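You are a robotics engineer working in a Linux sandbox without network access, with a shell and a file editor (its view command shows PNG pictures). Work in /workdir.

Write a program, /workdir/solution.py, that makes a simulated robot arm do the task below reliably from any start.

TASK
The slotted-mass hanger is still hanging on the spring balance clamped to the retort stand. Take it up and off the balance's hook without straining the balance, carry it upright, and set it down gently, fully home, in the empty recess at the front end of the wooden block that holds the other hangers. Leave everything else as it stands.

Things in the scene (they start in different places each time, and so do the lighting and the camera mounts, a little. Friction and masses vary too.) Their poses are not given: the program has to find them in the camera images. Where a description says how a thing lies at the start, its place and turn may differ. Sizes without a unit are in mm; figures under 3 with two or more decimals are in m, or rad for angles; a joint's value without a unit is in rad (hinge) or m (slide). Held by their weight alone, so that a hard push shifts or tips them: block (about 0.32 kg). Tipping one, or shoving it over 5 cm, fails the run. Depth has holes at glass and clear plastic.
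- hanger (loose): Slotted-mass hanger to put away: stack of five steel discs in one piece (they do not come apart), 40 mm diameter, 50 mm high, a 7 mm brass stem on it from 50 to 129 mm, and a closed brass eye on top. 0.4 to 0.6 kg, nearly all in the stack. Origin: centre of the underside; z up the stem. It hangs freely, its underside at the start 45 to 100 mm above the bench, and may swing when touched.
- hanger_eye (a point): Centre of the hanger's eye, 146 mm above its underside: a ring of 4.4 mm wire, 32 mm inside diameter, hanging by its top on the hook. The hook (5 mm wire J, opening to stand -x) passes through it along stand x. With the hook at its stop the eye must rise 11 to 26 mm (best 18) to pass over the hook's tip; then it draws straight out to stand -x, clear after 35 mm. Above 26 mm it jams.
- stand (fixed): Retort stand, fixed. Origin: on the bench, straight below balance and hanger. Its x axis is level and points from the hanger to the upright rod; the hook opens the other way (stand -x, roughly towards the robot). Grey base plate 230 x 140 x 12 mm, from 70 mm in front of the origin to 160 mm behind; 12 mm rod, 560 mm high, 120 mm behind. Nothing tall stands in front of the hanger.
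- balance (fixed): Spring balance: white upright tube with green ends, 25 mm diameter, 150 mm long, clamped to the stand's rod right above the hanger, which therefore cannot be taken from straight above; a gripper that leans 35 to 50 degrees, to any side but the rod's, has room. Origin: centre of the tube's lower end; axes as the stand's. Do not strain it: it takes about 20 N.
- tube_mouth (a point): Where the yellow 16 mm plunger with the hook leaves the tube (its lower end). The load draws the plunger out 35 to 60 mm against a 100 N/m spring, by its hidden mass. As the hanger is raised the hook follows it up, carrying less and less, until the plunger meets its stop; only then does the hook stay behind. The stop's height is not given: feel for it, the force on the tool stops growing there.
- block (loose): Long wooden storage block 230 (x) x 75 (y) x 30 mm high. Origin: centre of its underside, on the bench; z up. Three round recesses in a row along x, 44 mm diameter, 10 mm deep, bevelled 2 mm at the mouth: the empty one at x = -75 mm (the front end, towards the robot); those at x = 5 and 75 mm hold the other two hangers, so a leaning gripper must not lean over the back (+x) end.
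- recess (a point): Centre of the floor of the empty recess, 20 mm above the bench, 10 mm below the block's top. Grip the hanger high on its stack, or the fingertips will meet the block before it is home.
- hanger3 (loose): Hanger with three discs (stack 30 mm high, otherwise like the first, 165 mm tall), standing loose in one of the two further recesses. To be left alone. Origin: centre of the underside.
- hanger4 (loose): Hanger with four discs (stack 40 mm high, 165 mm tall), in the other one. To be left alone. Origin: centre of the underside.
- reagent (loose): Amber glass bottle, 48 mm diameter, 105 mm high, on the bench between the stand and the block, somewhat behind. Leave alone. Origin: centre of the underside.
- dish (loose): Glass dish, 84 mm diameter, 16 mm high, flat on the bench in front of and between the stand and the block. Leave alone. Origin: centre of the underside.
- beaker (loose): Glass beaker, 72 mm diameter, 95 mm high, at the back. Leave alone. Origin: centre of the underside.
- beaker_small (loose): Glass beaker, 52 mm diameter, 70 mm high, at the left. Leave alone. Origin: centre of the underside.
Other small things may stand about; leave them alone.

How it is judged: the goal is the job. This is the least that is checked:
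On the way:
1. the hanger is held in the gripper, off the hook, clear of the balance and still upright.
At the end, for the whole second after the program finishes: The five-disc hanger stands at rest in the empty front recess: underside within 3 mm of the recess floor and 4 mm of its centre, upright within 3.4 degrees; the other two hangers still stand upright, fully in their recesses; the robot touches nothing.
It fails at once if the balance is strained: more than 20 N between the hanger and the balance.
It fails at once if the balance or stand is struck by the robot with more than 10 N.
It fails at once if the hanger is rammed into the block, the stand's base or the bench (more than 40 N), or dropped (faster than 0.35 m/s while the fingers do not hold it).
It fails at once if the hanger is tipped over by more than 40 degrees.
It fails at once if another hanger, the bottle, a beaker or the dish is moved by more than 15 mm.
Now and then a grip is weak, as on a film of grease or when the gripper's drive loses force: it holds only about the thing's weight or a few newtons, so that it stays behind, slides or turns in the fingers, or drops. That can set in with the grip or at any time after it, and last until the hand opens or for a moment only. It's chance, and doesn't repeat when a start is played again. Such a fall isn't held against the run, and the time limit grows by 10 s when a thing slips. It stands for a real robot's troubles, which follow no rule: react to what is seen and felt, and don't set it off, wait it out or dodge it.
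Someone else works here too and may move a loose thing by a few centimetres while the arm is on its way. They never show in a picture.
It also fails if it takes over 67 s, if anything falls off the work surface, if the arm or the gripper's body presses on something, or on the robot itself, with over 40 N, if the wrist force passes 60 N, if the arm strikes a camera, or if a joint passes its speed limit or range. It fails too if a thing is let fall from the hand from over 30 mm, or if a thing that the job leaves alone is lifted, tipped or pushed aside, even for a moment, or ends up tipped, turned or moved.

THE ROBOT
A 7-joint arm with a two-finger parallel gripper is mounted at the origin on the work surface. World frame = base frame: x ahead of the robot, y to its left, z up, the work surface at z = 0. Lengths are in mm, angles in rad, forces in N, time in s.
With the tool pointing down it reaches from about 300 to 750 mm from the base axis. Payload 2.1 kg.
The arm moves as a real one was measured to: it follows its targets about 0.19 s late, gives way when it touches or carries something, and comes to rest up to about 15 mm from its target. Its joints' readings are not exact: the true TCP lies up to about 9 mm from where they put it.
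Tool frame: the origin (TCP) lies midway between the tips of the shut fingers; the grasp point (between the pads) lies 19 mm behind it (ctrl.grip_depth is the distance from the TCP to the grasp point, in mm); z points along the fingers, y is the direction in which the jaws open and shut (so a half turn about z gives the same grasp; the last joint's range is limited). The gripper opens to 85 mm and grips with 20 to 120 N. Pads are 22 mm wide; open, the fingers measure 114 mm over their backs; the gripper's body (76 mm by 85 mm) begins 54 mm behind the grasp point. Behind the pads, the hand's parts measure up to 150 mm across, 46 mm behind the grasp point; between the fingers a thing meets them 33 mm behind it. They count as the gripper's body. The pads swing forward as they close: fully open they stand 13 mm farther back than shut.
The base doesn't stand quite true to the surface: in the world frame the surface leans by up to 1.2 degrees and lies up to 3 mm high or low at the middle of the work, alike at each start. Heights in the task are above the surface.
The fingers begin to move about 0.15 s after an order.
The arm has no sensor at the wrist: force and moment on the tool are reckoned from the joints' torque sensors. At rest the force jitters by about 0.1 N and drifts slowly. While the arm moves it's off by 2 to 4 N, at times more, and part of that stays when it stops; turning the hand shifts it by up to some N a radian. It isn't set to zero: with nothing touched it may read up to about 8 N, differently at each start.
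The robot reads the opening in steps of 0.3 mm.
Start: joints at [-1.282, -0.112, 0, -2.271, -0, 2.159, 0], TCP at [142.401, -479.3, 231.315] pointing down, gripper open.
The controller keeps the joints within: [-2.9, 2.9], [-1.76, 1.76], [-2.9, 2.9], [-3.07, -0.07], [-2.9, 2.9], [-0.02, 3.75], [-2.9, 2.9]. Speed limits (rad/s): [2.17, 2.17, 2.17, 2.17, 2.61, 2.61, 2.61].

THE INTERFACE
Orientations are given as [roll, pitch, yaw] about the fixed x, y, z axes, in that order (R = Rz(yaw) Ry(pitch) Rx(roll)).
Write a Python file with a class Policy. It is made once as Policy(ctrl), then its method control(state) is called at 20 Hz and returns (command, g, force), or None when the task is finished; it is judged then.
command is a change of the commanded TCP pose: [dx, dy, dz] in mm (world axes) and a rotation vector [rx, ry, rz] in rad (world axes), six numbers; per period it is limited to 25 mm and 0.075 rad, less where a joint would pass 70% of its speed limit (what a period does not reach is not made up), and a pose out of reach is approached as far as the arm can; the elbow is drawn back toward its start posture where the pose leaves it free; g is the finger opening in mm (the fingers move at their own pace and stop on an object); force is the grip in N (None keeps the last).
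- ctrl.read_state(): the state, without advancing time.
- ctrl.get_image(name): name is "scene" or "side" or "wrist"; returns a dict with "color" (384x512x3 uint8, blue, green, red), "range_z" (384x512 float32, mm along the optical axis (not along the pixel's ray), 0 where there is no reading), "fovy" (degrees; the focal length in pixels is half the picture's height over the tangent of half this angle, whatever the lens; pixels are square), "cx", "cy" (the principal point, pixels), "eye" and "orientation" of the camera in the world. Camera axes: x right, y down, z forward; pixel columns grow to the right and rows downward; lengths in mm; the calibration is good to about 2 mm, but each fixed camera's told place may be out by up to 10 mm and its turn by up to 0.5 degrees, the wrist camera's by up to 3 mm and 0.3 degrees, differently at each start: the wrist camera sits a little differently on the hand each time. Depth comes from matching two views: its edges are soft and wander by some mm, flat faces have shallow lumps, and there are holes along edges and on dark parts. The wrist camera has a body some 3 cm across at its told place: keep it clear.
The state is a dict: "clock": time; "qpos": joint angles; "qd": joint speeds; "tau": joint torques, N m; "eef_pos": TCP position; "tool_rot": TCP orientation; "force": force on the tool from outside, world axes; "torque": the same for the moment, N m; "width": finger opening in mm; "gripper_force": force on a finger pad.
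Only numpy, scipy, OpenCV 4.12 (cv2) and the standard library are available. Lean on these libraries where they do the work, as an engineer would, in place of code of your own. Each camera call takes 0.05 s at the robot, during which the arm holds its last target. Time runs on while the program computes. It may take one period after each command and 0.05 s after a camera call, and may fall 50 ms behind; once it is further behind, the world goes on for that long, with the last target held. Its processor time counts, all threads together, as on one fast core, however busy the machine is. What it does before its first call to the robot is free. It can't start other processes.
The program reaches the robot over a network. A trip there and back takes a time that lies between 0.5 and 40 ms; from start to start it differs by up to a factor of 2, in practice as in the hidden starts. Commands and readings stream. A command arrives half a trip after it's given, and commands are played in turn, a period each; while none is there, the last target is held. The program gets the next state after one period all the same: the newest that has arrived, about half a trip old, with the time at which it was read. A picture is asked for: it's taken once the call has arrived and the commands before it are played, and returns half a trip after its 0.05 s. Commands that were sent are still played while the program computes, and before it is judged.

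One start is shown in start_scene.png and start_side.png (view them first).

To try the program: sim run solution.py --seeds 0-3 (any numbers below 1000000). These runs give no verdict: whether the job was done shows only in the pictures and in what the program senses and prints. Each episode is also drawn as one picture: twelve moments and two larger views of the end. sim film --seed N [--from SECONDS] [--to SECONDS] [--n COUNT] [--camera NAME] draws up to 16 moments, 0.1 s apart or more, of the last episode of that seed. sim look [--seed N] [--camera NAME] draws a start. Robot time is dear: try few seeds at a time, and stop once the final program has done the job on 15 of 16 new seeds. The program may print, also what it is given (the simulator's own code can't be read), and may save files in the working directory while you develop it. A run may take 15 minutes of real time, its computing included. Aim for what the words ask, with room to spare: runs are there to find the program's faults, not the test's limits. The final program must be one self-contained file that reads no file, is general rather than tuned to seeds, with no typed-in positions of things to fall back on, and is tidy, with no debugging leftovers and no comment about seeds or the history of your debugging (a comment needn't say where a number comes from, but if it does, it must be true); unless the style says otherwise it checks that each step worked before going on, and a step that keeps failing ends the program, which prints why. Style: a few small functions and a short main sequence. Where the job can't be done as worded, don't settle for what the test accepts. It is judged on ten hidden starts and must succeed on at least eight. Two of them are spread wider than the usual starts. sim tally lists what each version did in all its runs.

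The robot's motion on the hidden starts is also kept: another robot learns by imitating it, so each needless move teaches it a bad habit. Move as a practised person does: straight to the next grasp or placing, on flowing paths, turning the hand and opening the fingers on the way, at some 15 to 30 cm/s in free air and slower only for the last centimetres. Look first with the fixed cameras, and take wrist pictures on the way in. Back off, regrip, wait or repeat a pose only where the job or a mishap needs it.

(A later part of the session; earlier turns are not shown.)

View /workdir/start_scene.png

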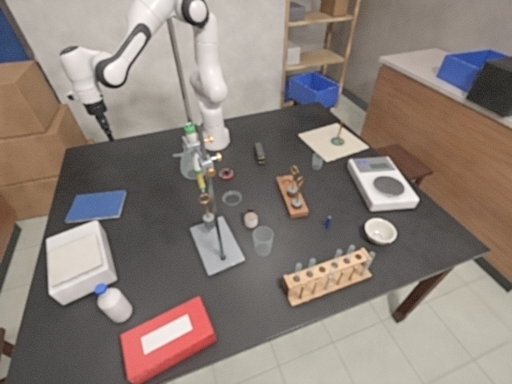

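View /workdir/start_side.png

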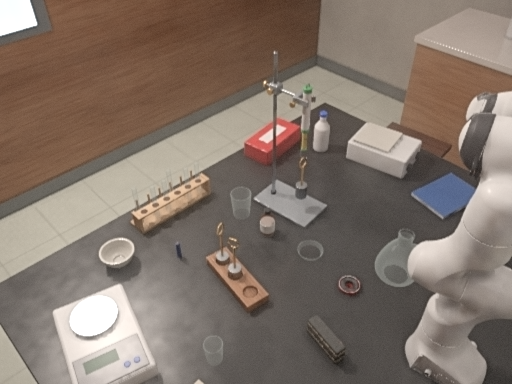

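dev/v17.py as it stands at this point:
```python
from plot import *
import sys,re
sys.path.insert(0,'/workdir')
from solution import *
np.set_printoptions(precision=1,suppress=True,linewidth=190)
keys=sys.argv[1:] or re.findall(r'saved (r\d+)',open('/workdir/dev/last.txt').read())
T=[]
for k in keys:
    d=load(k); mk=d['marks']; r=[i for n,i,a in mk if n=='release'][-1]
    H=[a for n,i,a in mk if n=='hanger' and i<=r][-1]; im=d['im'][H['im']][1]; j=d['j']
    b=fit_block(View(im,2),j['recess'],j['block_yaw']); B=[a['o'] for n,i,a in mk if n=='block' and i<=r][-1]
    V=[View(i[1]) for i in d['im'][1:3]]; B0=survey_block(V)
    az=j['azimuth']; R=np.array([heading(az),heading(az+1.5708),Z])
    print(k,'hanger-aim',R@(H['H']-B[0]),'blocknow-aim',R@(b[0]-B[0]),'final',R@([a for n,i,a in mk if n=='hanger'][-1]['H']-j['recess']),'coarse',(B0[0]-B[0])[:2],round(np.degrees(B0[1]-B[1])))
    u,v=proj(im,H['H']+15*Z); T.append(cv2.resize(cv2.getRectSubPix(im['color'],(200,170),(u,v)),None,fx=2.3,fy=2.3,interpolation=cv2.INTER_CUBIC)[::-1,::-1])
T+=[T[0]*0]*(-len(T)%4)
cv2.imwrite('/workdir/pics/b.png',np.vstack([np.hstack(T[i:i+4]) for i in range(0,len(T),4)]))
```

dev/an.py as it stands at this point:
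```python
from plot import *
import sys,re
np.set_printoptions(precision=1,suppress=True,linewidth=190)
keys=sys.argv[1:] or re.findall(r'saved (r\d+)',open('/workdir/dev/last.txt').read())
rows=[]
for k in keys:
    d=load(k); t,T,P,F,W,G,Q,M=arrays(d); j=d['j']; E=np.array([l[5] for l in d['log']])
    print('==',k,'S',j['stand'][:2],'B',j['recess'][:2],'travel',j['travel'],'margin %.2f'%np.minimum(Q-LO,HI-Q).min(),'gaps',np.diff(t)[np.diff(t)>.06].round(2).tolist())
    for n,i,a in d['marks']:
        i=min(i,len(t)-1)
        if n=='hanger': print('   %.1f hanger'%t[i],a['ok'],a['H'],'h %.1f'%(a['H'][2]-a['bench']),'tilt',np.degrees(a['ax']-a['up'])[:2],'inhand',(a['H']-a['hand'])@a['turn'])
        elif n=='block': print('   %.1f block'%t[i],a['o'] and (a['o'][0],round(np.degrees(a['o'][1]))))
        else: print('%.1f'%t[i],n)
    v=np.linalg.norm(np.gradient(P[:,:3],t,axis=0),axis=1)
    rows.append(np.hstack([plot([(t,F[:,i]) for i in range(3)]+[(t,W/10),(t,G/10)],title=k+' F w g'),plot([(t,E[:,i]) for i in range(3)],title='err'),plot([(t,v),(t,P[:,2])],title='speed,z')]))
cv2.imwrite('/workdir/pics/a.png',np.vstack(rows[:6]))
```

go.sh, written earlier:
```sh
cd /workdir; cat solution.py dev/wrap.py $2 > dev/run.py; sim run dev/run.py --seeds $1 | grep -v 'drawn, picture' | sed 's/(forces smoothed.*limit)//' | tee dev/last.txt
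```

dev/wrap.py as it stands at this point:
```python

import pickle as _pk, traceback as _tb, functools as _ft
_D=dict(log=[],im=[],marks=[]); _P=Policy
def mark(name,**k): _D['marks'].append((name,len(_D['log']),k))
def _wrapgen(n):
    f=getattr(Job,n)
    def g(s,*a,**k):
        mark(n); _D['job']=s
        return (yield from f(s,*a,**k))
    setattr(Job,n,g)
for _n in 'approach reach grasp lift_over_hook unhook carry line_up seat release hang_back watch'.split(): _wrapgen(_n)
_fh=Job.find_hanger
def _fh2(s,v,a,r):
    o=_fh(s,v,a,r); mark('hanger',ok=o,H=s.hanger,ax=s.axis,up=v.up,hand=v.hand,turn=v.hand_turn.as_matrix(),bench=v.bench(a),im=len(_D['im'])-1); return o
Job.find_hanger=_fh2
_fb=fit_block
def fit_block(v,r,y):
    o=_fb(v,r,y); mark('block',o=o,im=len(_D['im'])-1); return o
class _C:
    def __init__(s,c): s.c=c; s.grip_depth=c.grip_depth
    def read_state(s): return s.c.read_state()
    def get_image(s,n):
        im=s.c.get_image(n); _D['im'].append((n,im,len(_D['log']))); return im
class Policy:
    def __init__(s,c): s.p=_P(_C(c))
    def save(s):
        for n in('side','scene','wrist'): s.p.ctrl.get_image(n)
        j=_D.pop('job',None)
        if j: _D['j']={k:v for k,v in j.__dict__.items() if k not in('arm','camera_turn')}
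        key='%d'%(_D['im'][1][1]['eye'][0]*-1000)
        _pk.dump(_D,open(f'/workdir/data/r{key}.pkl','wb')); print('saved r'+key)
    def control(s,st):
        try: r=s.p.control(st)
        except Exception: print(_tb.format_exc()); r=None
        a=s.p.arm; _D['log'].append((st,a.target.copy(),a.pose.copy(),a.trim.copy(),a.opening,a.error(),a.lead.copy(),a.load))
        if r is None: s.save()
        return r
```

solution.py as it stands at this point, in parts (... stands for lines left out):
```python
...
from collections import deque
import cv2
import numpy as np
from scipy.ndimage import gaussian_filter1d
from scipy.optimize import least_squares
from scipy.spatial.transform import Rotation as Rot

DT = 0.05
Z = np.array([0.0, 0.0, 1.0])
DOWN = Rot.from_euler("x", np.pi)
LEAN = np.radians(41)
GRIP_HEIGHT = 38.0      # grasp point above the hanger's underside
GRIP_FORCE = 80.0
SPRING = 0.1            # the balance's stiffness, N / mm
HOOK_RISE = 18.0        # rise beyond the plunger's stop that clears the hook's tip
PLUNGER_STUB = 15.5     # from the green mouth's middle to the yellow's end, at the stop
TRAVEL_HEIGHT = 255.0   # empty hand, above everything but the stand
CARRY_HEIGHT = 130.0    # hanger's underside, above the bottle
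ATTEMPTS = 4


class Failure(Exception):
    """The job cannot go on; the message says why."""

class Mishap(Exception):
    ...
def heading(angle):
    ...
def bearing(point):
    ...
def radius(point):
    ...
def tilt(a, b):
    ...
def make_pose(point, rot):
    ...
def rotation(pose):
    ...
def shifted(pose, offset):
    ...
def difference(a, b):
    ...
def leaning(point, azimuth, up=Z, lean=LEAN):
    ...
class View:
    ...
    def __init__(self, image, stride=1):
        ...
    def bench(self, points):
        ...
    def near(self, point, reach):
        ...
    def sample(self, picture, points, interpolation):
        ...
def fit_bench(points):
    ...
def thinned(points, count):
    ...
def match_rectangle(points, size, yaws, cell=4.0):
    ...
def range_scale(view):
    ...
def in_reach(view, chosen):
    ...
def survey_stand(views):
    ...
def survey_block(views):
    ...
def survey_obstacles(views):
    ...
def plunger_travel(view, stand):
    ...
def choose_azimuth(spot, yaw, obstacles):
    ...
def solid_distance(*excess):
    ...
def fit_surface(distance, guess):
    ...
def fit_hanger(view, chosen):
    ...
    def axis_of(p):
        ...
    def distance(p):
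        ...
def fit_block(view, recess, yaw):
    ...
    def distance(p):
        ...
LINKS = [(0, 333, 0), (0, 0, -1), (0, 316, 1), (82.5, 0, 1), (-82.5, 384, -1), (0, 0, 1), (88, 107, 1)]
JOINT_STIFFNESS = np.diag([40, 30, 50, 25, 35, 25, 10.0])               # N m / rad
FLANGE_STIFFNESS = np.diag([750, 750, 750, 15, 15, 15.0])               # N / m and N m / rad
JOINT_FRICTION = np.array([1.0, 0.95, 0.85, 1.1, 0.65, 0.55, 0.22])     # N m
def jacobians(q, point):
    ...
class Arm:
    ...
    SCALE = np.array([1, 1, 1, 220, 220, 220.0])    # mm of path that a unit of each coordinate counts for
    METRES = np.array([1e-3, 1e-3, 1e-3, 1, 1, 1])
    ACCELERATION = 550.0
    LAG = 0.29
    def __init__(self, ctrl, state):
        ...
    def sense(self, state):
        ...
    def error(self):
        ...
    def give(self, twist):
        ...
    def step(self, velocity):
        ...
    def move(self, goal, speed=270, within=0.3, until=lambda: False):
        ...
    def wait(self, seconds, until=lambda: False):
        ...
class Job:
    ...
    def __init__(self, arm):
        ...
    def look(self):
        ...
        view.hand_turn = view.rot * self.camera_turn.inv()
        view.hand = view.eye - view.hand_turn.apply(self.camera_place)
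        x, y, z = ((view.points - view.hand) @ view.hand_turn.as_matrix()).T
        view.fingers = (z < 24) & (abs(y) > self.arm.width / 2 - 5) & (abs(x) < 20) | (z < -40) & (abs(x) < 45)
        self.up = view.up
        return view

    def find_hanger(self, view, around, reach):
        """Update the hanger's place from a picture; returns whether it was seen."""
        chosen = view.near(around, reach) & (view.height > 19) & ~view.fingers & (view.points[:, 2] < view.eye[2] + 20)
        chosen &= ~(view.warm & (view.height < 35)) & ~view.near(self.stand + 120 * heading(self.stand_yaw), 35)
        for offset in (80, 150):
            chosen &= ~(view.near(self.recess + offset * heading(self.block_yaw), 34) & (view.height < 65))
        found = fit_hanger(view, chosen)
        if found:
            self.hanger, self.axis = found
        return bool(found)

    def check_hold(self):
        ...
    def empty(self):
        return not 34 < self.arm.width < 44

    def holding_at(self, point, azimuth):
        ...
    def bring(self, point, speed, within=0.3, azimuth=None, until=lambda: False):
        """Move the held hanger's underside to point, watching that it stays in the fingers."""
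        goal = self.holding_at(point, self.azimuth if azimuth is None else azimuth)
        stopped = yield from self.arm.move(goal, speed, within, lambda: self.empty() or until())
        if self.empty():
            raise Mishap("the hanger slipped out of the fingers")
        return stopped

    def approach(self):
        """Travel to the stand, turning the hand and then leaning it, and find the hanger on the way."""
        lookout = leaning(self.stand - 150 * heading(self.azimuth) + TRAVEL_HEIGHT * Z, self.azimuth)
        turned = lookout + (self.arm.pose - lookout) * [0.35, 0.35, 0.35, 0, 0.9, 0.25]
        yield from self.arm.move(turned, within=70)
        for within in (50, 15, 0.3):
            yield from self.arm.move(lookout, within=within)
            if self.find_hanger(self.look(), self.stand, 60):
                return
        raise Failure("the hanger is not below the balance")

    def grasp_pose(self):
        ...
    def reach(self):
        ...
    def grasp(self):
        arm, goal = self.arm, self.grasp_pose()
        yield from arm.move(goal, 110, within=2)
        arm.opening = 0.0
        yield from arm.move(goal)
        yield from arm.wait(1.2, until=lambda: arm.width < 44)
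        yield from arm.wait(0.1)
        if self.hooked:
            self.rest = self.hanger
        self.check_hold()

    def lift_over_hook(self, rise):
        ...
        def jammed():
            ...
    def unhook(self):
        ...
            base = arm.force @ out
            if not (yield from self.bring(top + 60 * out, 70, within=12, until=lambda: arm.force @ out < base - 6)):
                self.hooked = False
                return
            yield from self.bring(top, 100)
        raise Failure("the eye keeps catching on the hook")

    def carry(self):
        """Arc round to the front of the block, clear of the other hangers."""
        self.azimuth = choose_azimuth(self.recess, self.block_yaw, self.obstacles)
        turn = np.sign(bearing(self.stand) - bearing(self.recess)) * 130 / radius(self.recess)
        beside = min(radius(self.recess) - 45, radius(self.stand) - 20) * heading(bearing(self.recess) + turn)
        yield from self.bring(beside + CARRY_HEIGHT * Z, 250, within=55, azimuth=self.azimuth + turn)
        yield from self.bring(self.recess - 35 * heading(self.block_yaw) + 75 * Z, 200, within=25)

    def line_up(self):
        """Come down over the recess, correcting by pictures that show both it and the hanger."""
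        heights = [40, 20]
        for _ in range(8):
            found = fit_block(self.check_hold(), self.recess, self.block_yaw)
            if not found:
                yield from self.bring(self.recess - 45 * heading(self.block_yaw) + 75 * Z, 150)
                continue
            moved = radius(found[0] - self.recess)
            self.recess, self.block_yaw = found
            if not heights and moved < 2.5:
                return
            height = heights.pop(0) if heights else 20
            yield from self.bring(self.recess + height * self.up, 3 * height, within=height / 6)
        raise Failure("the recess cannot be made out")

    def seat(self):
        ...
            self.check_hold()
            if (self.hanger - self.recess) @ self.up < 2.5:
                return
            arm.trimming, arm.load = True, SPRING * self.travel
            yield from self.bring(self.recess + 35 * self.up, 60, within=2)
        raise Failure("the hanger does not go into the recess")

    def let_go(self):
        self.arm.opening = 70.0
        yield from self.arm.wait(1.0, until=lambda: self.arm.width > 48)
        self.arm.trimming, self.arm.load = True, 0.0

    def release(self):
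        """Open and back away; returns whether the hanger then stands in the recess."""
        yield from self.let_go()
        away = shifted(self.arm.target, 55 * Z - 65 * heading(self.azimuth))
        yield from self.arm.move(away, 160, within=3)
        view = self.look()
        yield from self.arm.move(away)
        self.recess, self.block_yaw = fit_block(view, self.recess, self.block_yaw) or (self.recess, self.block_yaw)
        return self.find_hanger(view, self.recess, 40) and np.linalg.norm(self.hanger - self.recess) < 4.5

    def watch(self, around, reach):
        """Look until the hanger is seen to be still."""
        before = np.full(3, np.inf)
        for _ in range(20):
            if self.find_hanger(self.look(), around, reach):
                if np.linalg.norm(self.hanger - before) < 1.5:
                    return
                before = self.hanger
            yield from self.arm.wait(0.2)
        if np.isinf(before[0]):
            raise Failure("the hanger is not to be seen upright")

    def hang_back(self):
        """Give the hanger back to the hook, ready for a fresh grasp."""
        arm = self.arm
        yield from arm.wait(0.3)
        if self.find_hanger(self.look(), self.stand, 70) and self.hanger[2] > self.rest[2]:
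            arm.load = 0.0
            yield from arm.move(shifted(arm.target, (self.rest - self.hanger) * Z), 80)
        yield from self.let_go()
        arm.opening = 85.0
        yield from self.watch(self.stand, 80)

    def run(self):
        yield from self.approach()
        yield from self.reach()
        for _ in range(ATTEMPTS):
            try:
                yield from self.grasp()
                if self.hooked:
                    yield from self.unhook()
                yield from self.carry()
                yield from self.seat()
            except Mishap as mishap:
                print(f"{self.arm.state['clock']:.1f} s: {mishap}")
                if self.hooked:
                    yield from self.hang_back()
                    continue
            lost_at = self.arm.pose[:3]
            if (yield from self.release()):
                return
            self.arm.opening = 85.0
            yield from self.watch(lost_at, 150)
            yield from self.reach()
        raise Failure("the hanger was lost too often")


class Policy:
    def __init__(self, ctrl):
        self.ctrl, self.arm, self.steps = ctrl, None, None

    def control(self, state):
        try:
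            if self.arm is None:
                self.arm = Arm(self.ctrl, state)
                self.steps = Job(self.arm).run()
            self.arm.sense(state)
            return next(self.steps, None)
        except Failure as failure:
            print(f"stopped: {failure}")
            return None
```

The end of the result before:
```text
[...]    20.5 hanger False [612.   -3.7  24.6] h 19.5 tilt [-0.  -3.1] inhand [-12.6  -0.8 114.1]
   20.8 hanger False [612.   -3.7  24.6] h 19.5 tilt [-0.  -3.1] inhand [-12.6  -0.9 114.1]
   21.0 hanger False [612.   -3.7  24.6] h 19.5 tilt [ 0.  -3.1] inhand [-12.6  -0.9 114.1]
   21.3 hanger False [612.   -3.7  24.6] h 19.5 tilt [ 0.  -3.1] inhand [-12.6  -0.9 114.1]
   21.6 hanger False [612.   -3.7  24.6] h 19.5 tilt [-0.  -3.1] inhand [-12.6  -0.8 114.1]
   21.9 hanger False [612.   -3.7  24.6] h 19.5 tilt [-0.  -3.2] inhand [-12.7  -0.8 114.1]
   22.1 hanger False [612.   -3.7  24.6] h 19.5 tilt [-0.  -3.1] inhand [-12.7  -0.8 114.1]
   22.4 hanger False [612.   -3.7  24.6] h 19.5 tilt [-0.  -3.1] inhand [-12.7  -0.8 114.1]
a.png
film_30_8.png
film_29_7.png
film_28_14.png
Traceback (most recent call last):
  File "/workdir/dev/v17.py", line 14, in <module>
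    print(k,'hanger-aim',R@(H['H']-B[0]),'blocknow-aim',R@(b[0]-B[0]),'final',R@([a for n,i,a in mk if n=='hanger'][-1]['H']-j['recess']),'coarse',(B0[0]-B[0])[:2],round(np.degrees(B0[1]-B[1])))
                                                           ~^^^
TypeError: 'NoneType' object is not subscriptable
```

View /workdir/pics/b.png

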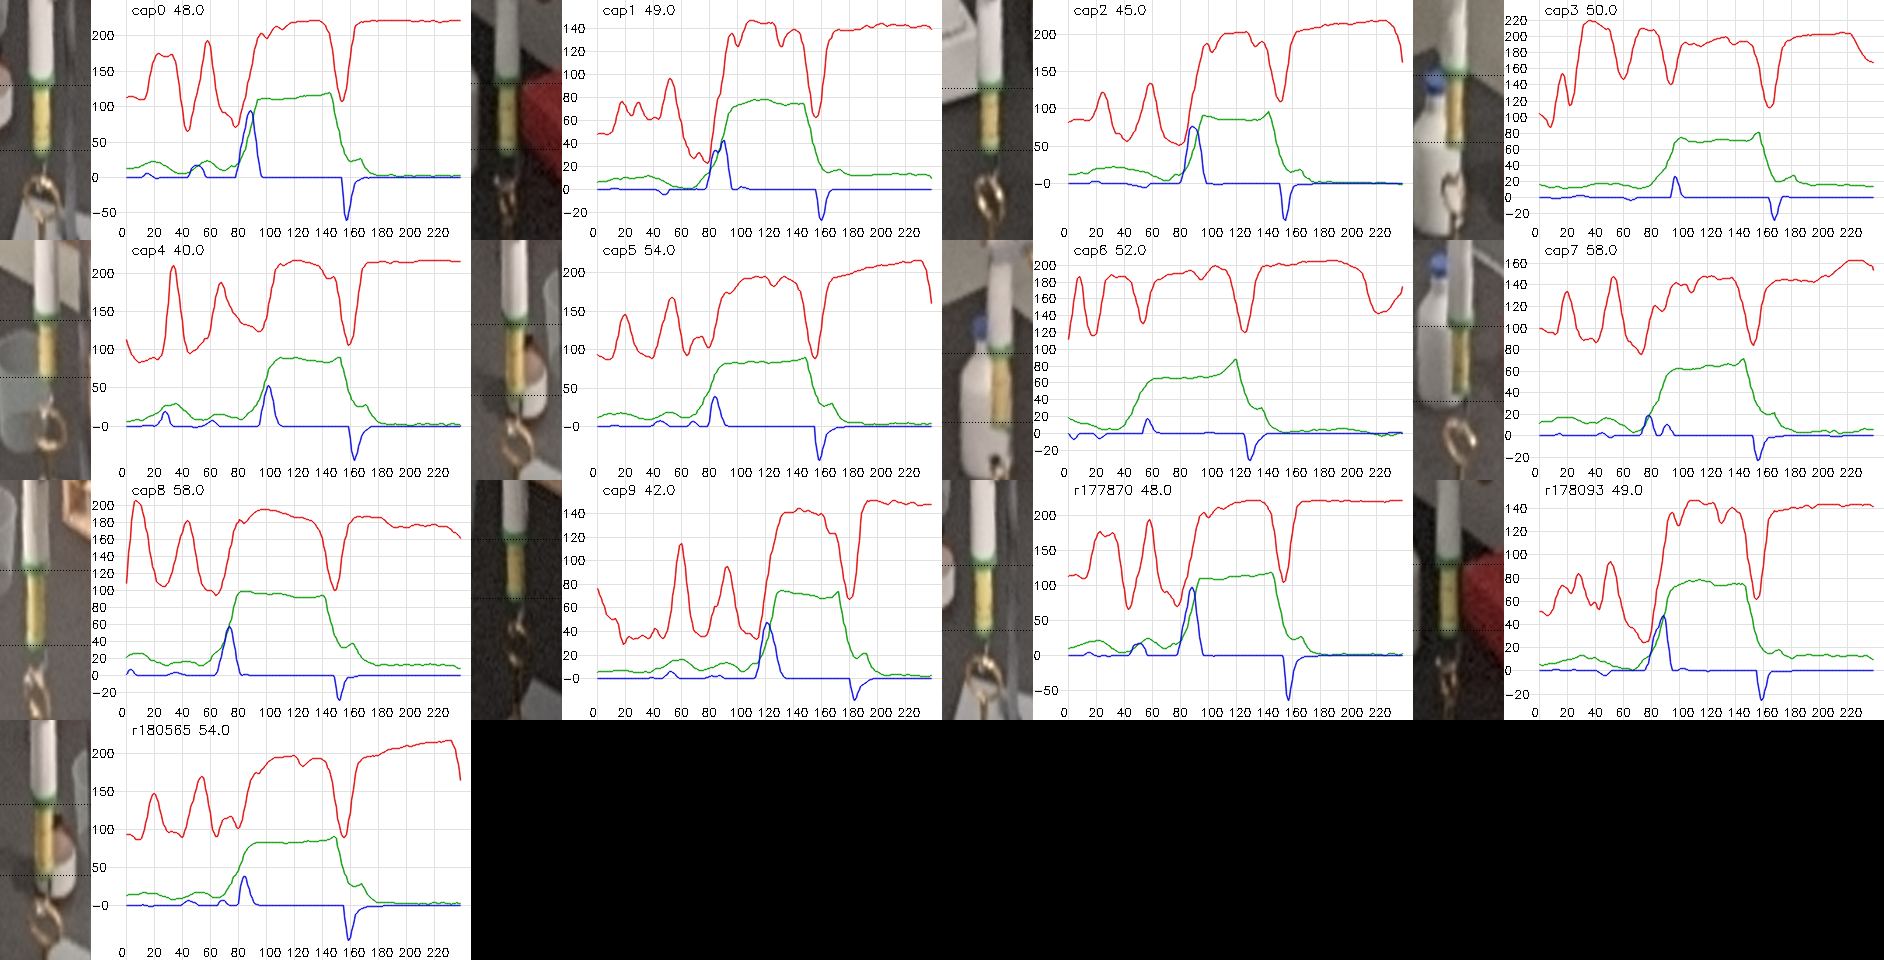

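```bash
cd /workdir; sim film --seed 8 --from 8.9 --to 11.2 --n 12 --camera wrist; sim film --seed 8 --from 8.9 --to 11.2 --n 12 --camera side; sed -i "s/    az=j/    b=b or B\n    az=j/" dev/v17.py; python3 dev/v17.py r165359 r160857 r169396 r196031 r191126 r187065 r197139 r179251
```

View /workdir/pics/film_30_8.png

View /workdir/pics/b.png

```text
picture: /workdir/pics/part_0_8.png
picture: /workdir/pics/part_1_8.png
r165359 hanger-aim [-0.6  0.5  0.1] blocknow-aim [0.1 0.6 0. ] final [-1.1 -0.2 -0. ] coarse [-15.6  25. ] -2
r160857 hanger-aim [0.1 0.4 0.2] blocknow-aim [-2.5  1.1  0. ] final [-0.2 -0.1  0.3] coarse [-7.  22.2] -3
r169396 hanger-aim [-0.   1.1 -0.5] blocknow-aim [-0.1  0.5 -0.4] final [-0.3  0.4 -0.4] coarse [3.8 8.5] -2
r196031 hanger-aim [-1.1  0.4 -0.8] blocknow-aim [ 0.   0.7 -0.3] final [-1.6 -0.6 -0.8] coarse [-4.5  8.2] -1
r191126 hanger-aim [-0.9  1.  -0.2] blocknow-aim [ 0.3 -0.9 -0.2] final [-1.4  0.1 -0.1] coarse [-14.2  11.8] -5
r187065 hanger-aim [-1.6 -0.3 -0.4] blocknow-aim [ 0.1  0.5 -0.2] final [-1.6 -0.9 -0.4] coarse [-6.5  9.7] -2
r197139 hanger-aim [-0.7  0.8 -0.4] blocknow-aim [-0.1  0.5 -0.3] final [-1.5 -0.4 -0.3] coarse [-10.3  10.5] -2
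r179251 hanger-aim [-0.2 -1.   0.2] blocknow-aim [-0.1  0.4 -0. ] final [-1.3 -0.2 -0.7] coarse [7.1 6.7] -2
```

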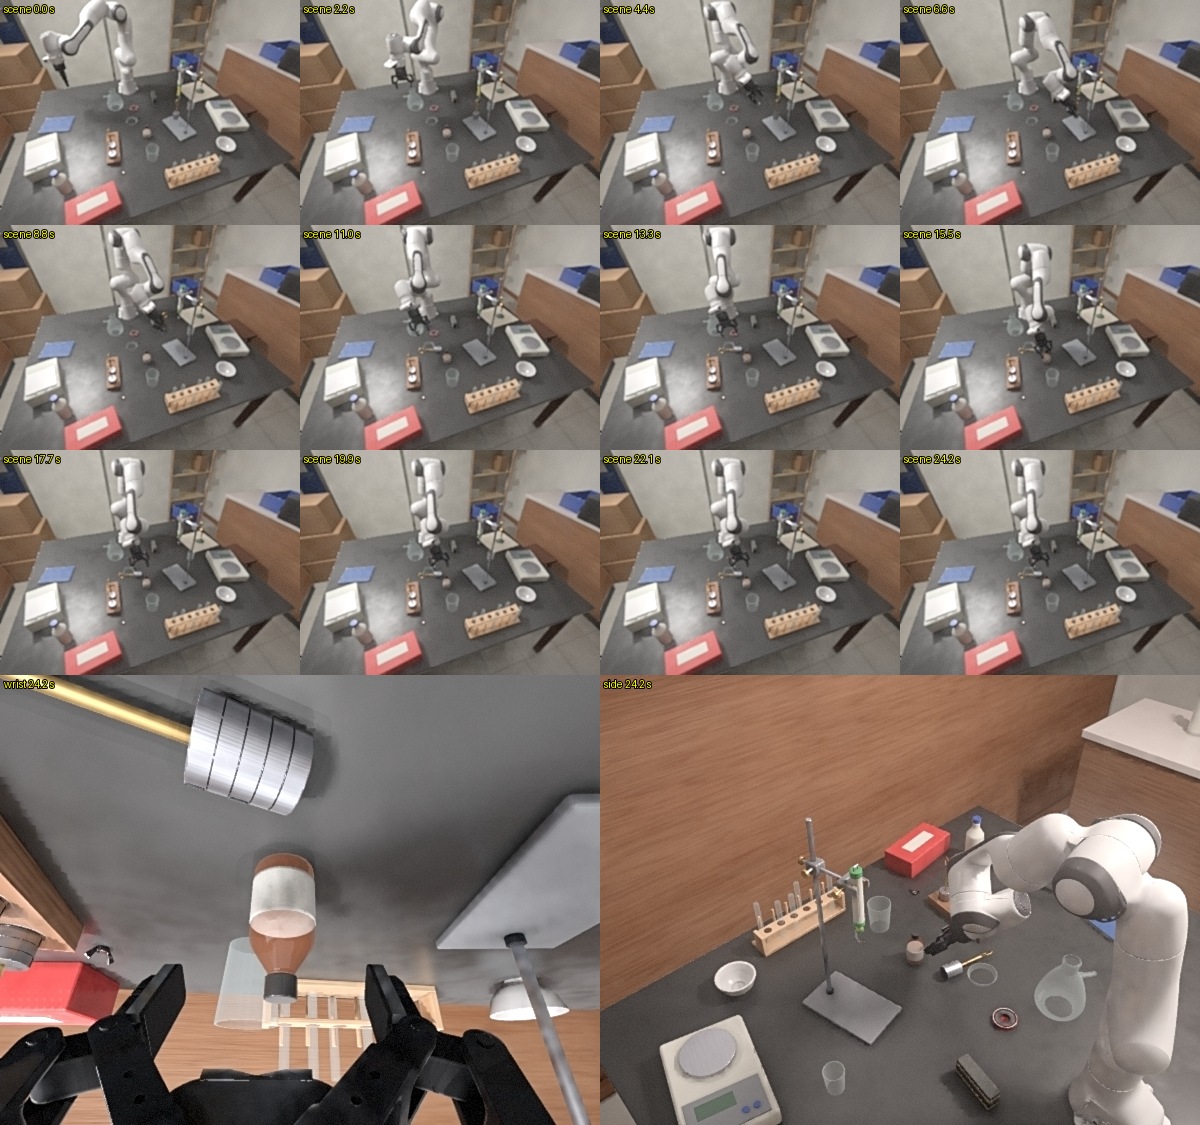

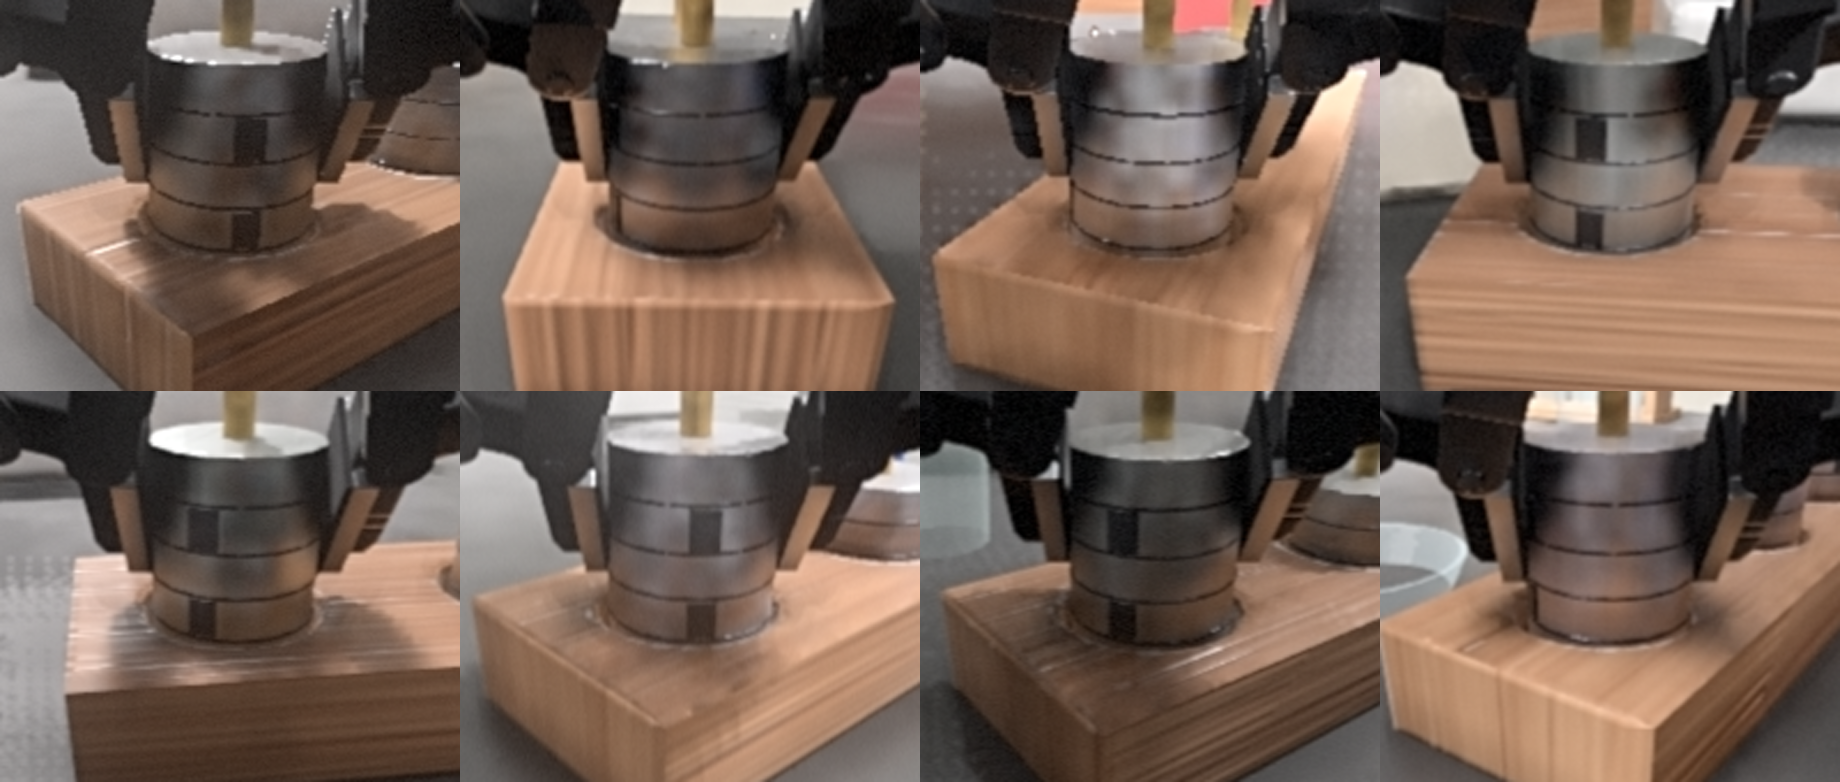

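View /workdir/pics/part_0_8.png

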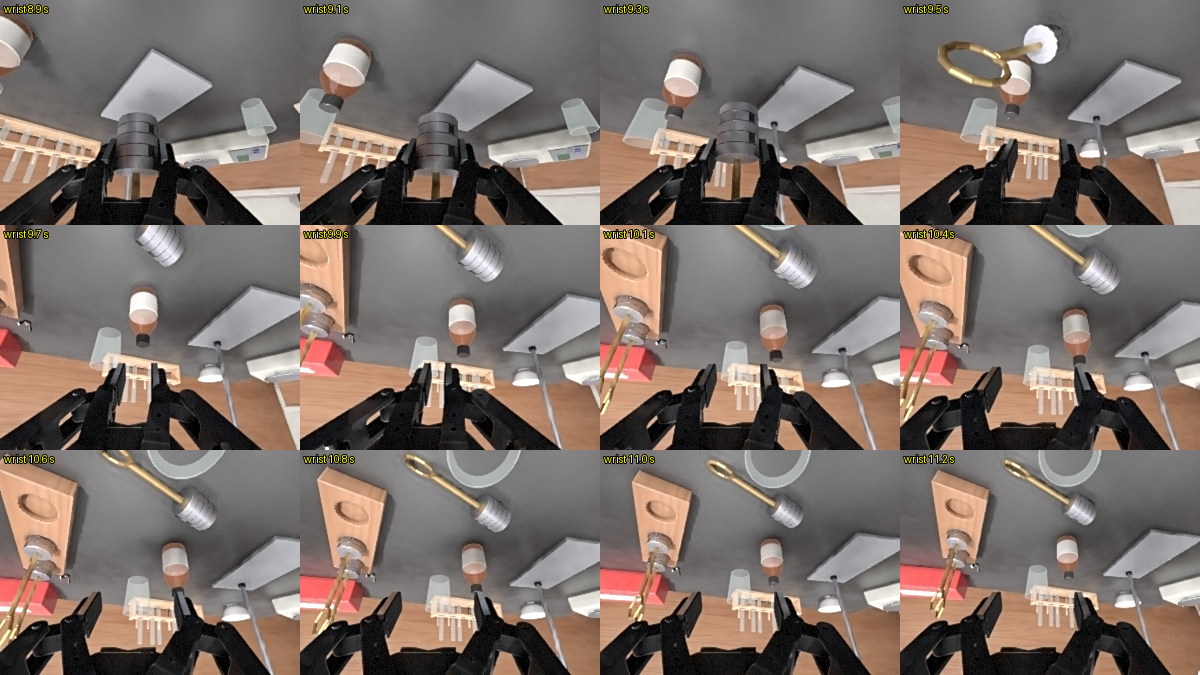

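```bash
cd /workdir; export OMP_NUM_THREADS=1 OPENBLAS_NUM_THREADS=1; python3 - <<'E'
s=open('solution.py').read()
s=s.replace("CARRY_HEIGHT = 130.0    # hanger's underside, above the bottle","CARRY_HEIGHT = 150.0    # hanger's underside, well above the bottle")
s=s.replace("GRIP_FORCE = 80.0\n","GRIP_FORCE = 80.0\nGRIP_OPENING = 30.0     # less than the stack, yet too wide to snatch at the stem if the stack slips\n")
s=s.replace("arm.opening = 0.0","arm.opening = GRIP_OPENING").replace("GRIP_HEIGHT = 38.0","GRIP_HEIGHT = 39.0")
s=s.replace("not 34 < self.arm.width < 44","not 35 < self.arm.width < 44")
a=s.index("    def carry(self):"); b=s.index("    def line_up")
s=s[:a]+'''    def carry(self):
        """Arc round to the front of the block, clear of the stand and of the other hangers."""
        self.azimuth = choose_azimuth(self.recess, self.block_yaw, self.obstacles)
        turn = np.sign(bearing(self.hanger) - bearing(self.recess)) * 130 / radius(self.recess)
        if radius(self.hanger - self.recess) > 130:
            beside = min(radius(self.recess) - 45, radius(self.hanger) - 20) * heading(bearing(self.recess) + turn)
            yield from self.bring(beside + CARRY_HEIGHT * Z, 250, within=55, azimuth=self.azimuth + turn)
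        yield from self.bring(self.recess - 35 * heading(self.block_yaw) + 75 * Z, 200, within=25)

    def pick_up(self):
        """Raise a hanger that stands on something."""
        self.arm.load = SPRING * self.travel
        yield from self.bring(self.hanger + (CARRY_HEIGHT - self.hanger[2]) * Z, 150, within=30)

'''+s[b:]
a=s.index("    def watch(self"); b=s.index("class Policy")
s=s[:a]+'''    def hang_back(self):
        """Give the hanger back to the hook and let it calm down; returns whether it hangs there."""
        arm = self.arm
        yield from arm.wait(0.3)
        sink = max(self.hanger[2] - self.rest[2], 0) if self.find_hanger(self.look(), self.stand, 70) else 0
        arm.load = 0.0
        yield from arm.move(np.r_[self.rest[:2], arm.target[2] - sink, arm.target[3:]], 80)
        yield from self.let_go(85.0)
        for _ in range(15):
            before = self.hanger
            yield from arm.wait(0.2)
            if self.find_hanger(self.look(), self.rest, 60) and np.linalg.norm(self.hanger - before) < 1.5:
                break
        self.hooked = np.linalg.norm(self.hanger - self.rest) < 20
        return self.hooked

    def search(self, lost_at):
        """Find a fallen hanger by the top of its brass stem, which is only there if it stands."""
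        self.arm.opening = 85.0
        yield from self.arm.move(self.lookout(lost_at * [1, 1, 0], 110))
        for _ in range(6):
            yield from self.arm.wait(0.3)
            view = self.look()
            brass = view.warm & view.near(lost_at, 170) & (abs(view.height - 140) < 30) & ~view.fingers
            brass &= ~self.other_hangers(view)
            if brass.sum() > 3 and self.find_hanger(view, np.median(view.points[brass], 0), 40):
                self.azimuth = choose_azimuth(self.hanger, 0.0, self.obstacles)
                return
        raise Failure("the hanger fell and does not stand upright")

    def run(self):
        yield from self.approach()
        yield from self.reach()
        for _ in range(ATTEMPTS):
            try:
                yield from self.grasp()
                yield from self.unhook() if self.hooked else self.pick_up()
                yield from self.carry()
                yield from self.seat()
            except Mishap as mishap:
                print(f"{self.arm.state['clock']:.1f} s: {mishap}")
                if self.hooked and (yield from self.hang_back()):
                    continue
            left_at = self.arm.pose[:3]
            if (yield from self.release()):
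                return
            yield from self.search(left_at)
            yield from self.reach()
        raise Failure("the hanger was lost too often")


'''+s[b:]
s=s.replace('''    def let_go(self):
        self.arm.opening = 70.0''','''    def let_go(self, opening):
        self.arm.opening = opening''').replace("yield from self.let_go()","yield from self.let_go(70.0)")
s=s.replace('''        for offset in (80, 150):
            chosen &= ~(view.near(self.recess + offset * heading(self.block_yaw), 34) & (view.height < 65))
''','''        chosen &= ~(self.other_hangers(view) & (view.height < 65))
''')
s=s.replace('''    def find_hanger(''','''    def other_hangers(self, view):
        along = heading(self.block_yaw)
        return view.near(self.recess + 80 * along, 34) | view.near(self.recess + 150 * along, 34)

    def find_hanger(''')
s=s.replace('''        lookout = leaning(self.stand - 150 * heading(self.azimuth) + TRAVEL_HEIGHT * Z, self.azimuth)
''','''        lookout = self.lookout(self.stand, 150)
''').replace('''    def approach(self):''','''    def lookout(self, spot, distance):
        return leaning(spot - distance * heading(self.azimuth) + TRAVEL_HEIGHT * Z, self.azimuth)

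    def approach(self):''')
open('solution.py','w').write(s)
E
sed -i 's/hang_back watch/hang_back search pick_up/' dev/wrap.py
(echo "SLIP=('carry',0.9,0.15,40)"; cat dev/slipbase.py) > dev/s2.py
sh dev/go.sh 8-10 dev/s2.py; python3 dev/an.py | grep -v -E 'block|line_up' | cut -c1-120; ls -t pics | head -4
```

View /workdir/pics/a.png

```text
seed 8: ran (15.67 s, 0.14 s of it while the program computed)
  peaks : {'wrist_N': 6.05, 'joint_speed': 0.43}
  printed:
    9.6 s: the hanger slipped out of the fingers
    stopped: the hanger fell and does not stand upright
    saved r164114
seed 9: ran (21.96 s, 0.12 s of it while the program computed)
  peaks : {'wrist_N': 7.93, 'joint_speed': 0.47}
  printed:
    8.3 s: the hanger slipped out of the fingers
    saved r165359
seed 10: ran (15.46 s, 0.13 s of it while the program computed)
  peaks : {'wrist_N': 4.9, 'joint_speed': 0.61}
  printed:
    9.4 s: the hanger slipped out of the fingers
    stopped: the hanger fell and does not stand upright
    saved r160857
3 run
== r164114 S [569.4 224.1] B [ 574.2 -234.5] travel 59.5 margin 0.10 gaps [0.4, 0.12, 0.12, 0.13, 0.12, 0.12, 0.13, 0.12
0.0 approach
   3.7 hanger True [557.5 231.2  62.3] h 54.8 tilt [2.2 2. ] inhand [ 79.3 -48.8 279.8]
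3.7 reach
   4.6 hanger True [559.  233.6  62.7] h 54.6 tilt [ 0.6 -0.3] inhand [  1.6  -3.2 141.4]
4.6 grasp
   6.1 hanger True [560.3 233.4  63. ] h 54.5 tilt [-0.1 -0.4] inhand [-22.6   0.2  28.4]
6.1 unhook
6.1 lift_over_hook
   7.3 hanger True [557.9 235.6 123.2] h 114.4 tilt [0.1 0.1] inhand [-22.7   0.3  28.3]
8.2 carry
9.6 release
   10.9 hanger False [557.9 235.6 123.2] h 119.1 tilt [-0.2 -0.3] inhand [  77.6 -272.3  204.6]
10.9 search
== r165359 S [ 646.6 -248.6] B [473.3 248.9] travel 54.5 margin 0.38 gaps [0.37, 0.12, 0.12, 0.12, 0.12, 0.12, 0.12, 0.1
0.0 approach
   2.5 hanger True [ 651.1 -257.4   52.1] h 52.3 tilt [1.5 1.1] inhand [ 90.8 -51.4 275. ]
2.5 reach
   3.5 hanger True [ 652.8 -258.    53.9] h 52.7 tilt [0.2 0. ] inhand [  4.7   2.5 141.1]
3.5 grasp
   5.0 hanger True [ 653.  -257.7   54.3] h 52.4 tilt [ 0.  -0.2] inhand [-23.   -2.1  28.6]
5.0 unhook
5.0 lift_over_hook
   6.0 hanger True [ 654.2 -258.   106.5] h 104.4 tilt [-0.   0.2] inhand [-23.   -2.   28.7]
6.9 carry
8.3 release
   9.7 hanger False [ 654.2 -258.   106.5] h 104.0 tilt [0.3 0.4] inhand [-108.4  287.7   66.1]
9.7 search
   11.3 hanger True [527.3 -76.9   0.5] h 0.5 tilt [ 1.6 -0.6] inhand [-98.2  -0.4 246.3]
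11.3 reach
   12.5 hanger True [530.5 -72.3   2.1] h -0.2 tilt [-0.  -0.2] inhand [-21.3   0.5 122.9]
12.5 grasp
   13.9 hanger True [531.5 -70.7   3.3] h 0.0 tilt [-0.3  0. ] inhand [-21.1  -1.8  29.5]
13.9 pick_up
14.9 carry
16.7 seat
   16.7 hanger True [447.4 181.9 116.1] h 109.3 tilt [0.3 0.4] inhand [-21.2  -1.8  29.6]
   17.3 hanger True [455.9 235.7  86.9] h 79.2 tilt [-0.3  0.5] inhand [-21.4  -1.7  29.5]
   17.7 hanger True [473.9 245.8  59.5] h 51.6 tilt [0.4 0.1] inhand [-21.3  -1.8  29.4]
   19.2 hanger True [474.3 247.8  28. ] h 20.2 tilt [-0.2  0.4] inhand [-21.3  -1.6  29.4]
19.2 release
   20.4 hanger True [473.6 247.3  27.3] h 20.1 tilt [-0.2  0.3] inhand [-16.8  -9.1  90.3]
== r160857 S [583.7 257.2] B [ 484.6 -236.5] travel 45.5 margin 0.01 gaps [0.39, 0.12, 0.13, 0.12, 0.13, 0.12, 0.12, 0.1
0.0 approach
   3.8 hanger True [592.3 242.2  75.8] h 70.4 tilt [3.6 0. ] inhand [ 91.4 -21.2 268.7]
3.8 reach
   4.7 hanger True [594.6 242.2  77.2] h 70.4 tilt [0.3 0.1] inhand [  3.9   6.5 140.3]
4.7 grasp
   6.1 hanger True [596.3 241.4  77.7] h 70.2 tilt [-0.4 -0.2] inhand [-23.1   1.5  28. ]
6.1 unhook
6.1 lift_over_hook
   7.1 hanger True [595.5 242.4 124.5] h 117.1 tilt [-0.1  0.1] inhand [-23.2   1.5  28. ]
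8.0 carry
9.4 release
   10.7 hanger False [595.5 242.4 124.5] h 121.2 tilt [-0.6 -0.3] inhand [ 170.4 -168.5  287.5]
10.7 search
a.png
film_33_10.png
film_33_9.png
film_33_8.png
```

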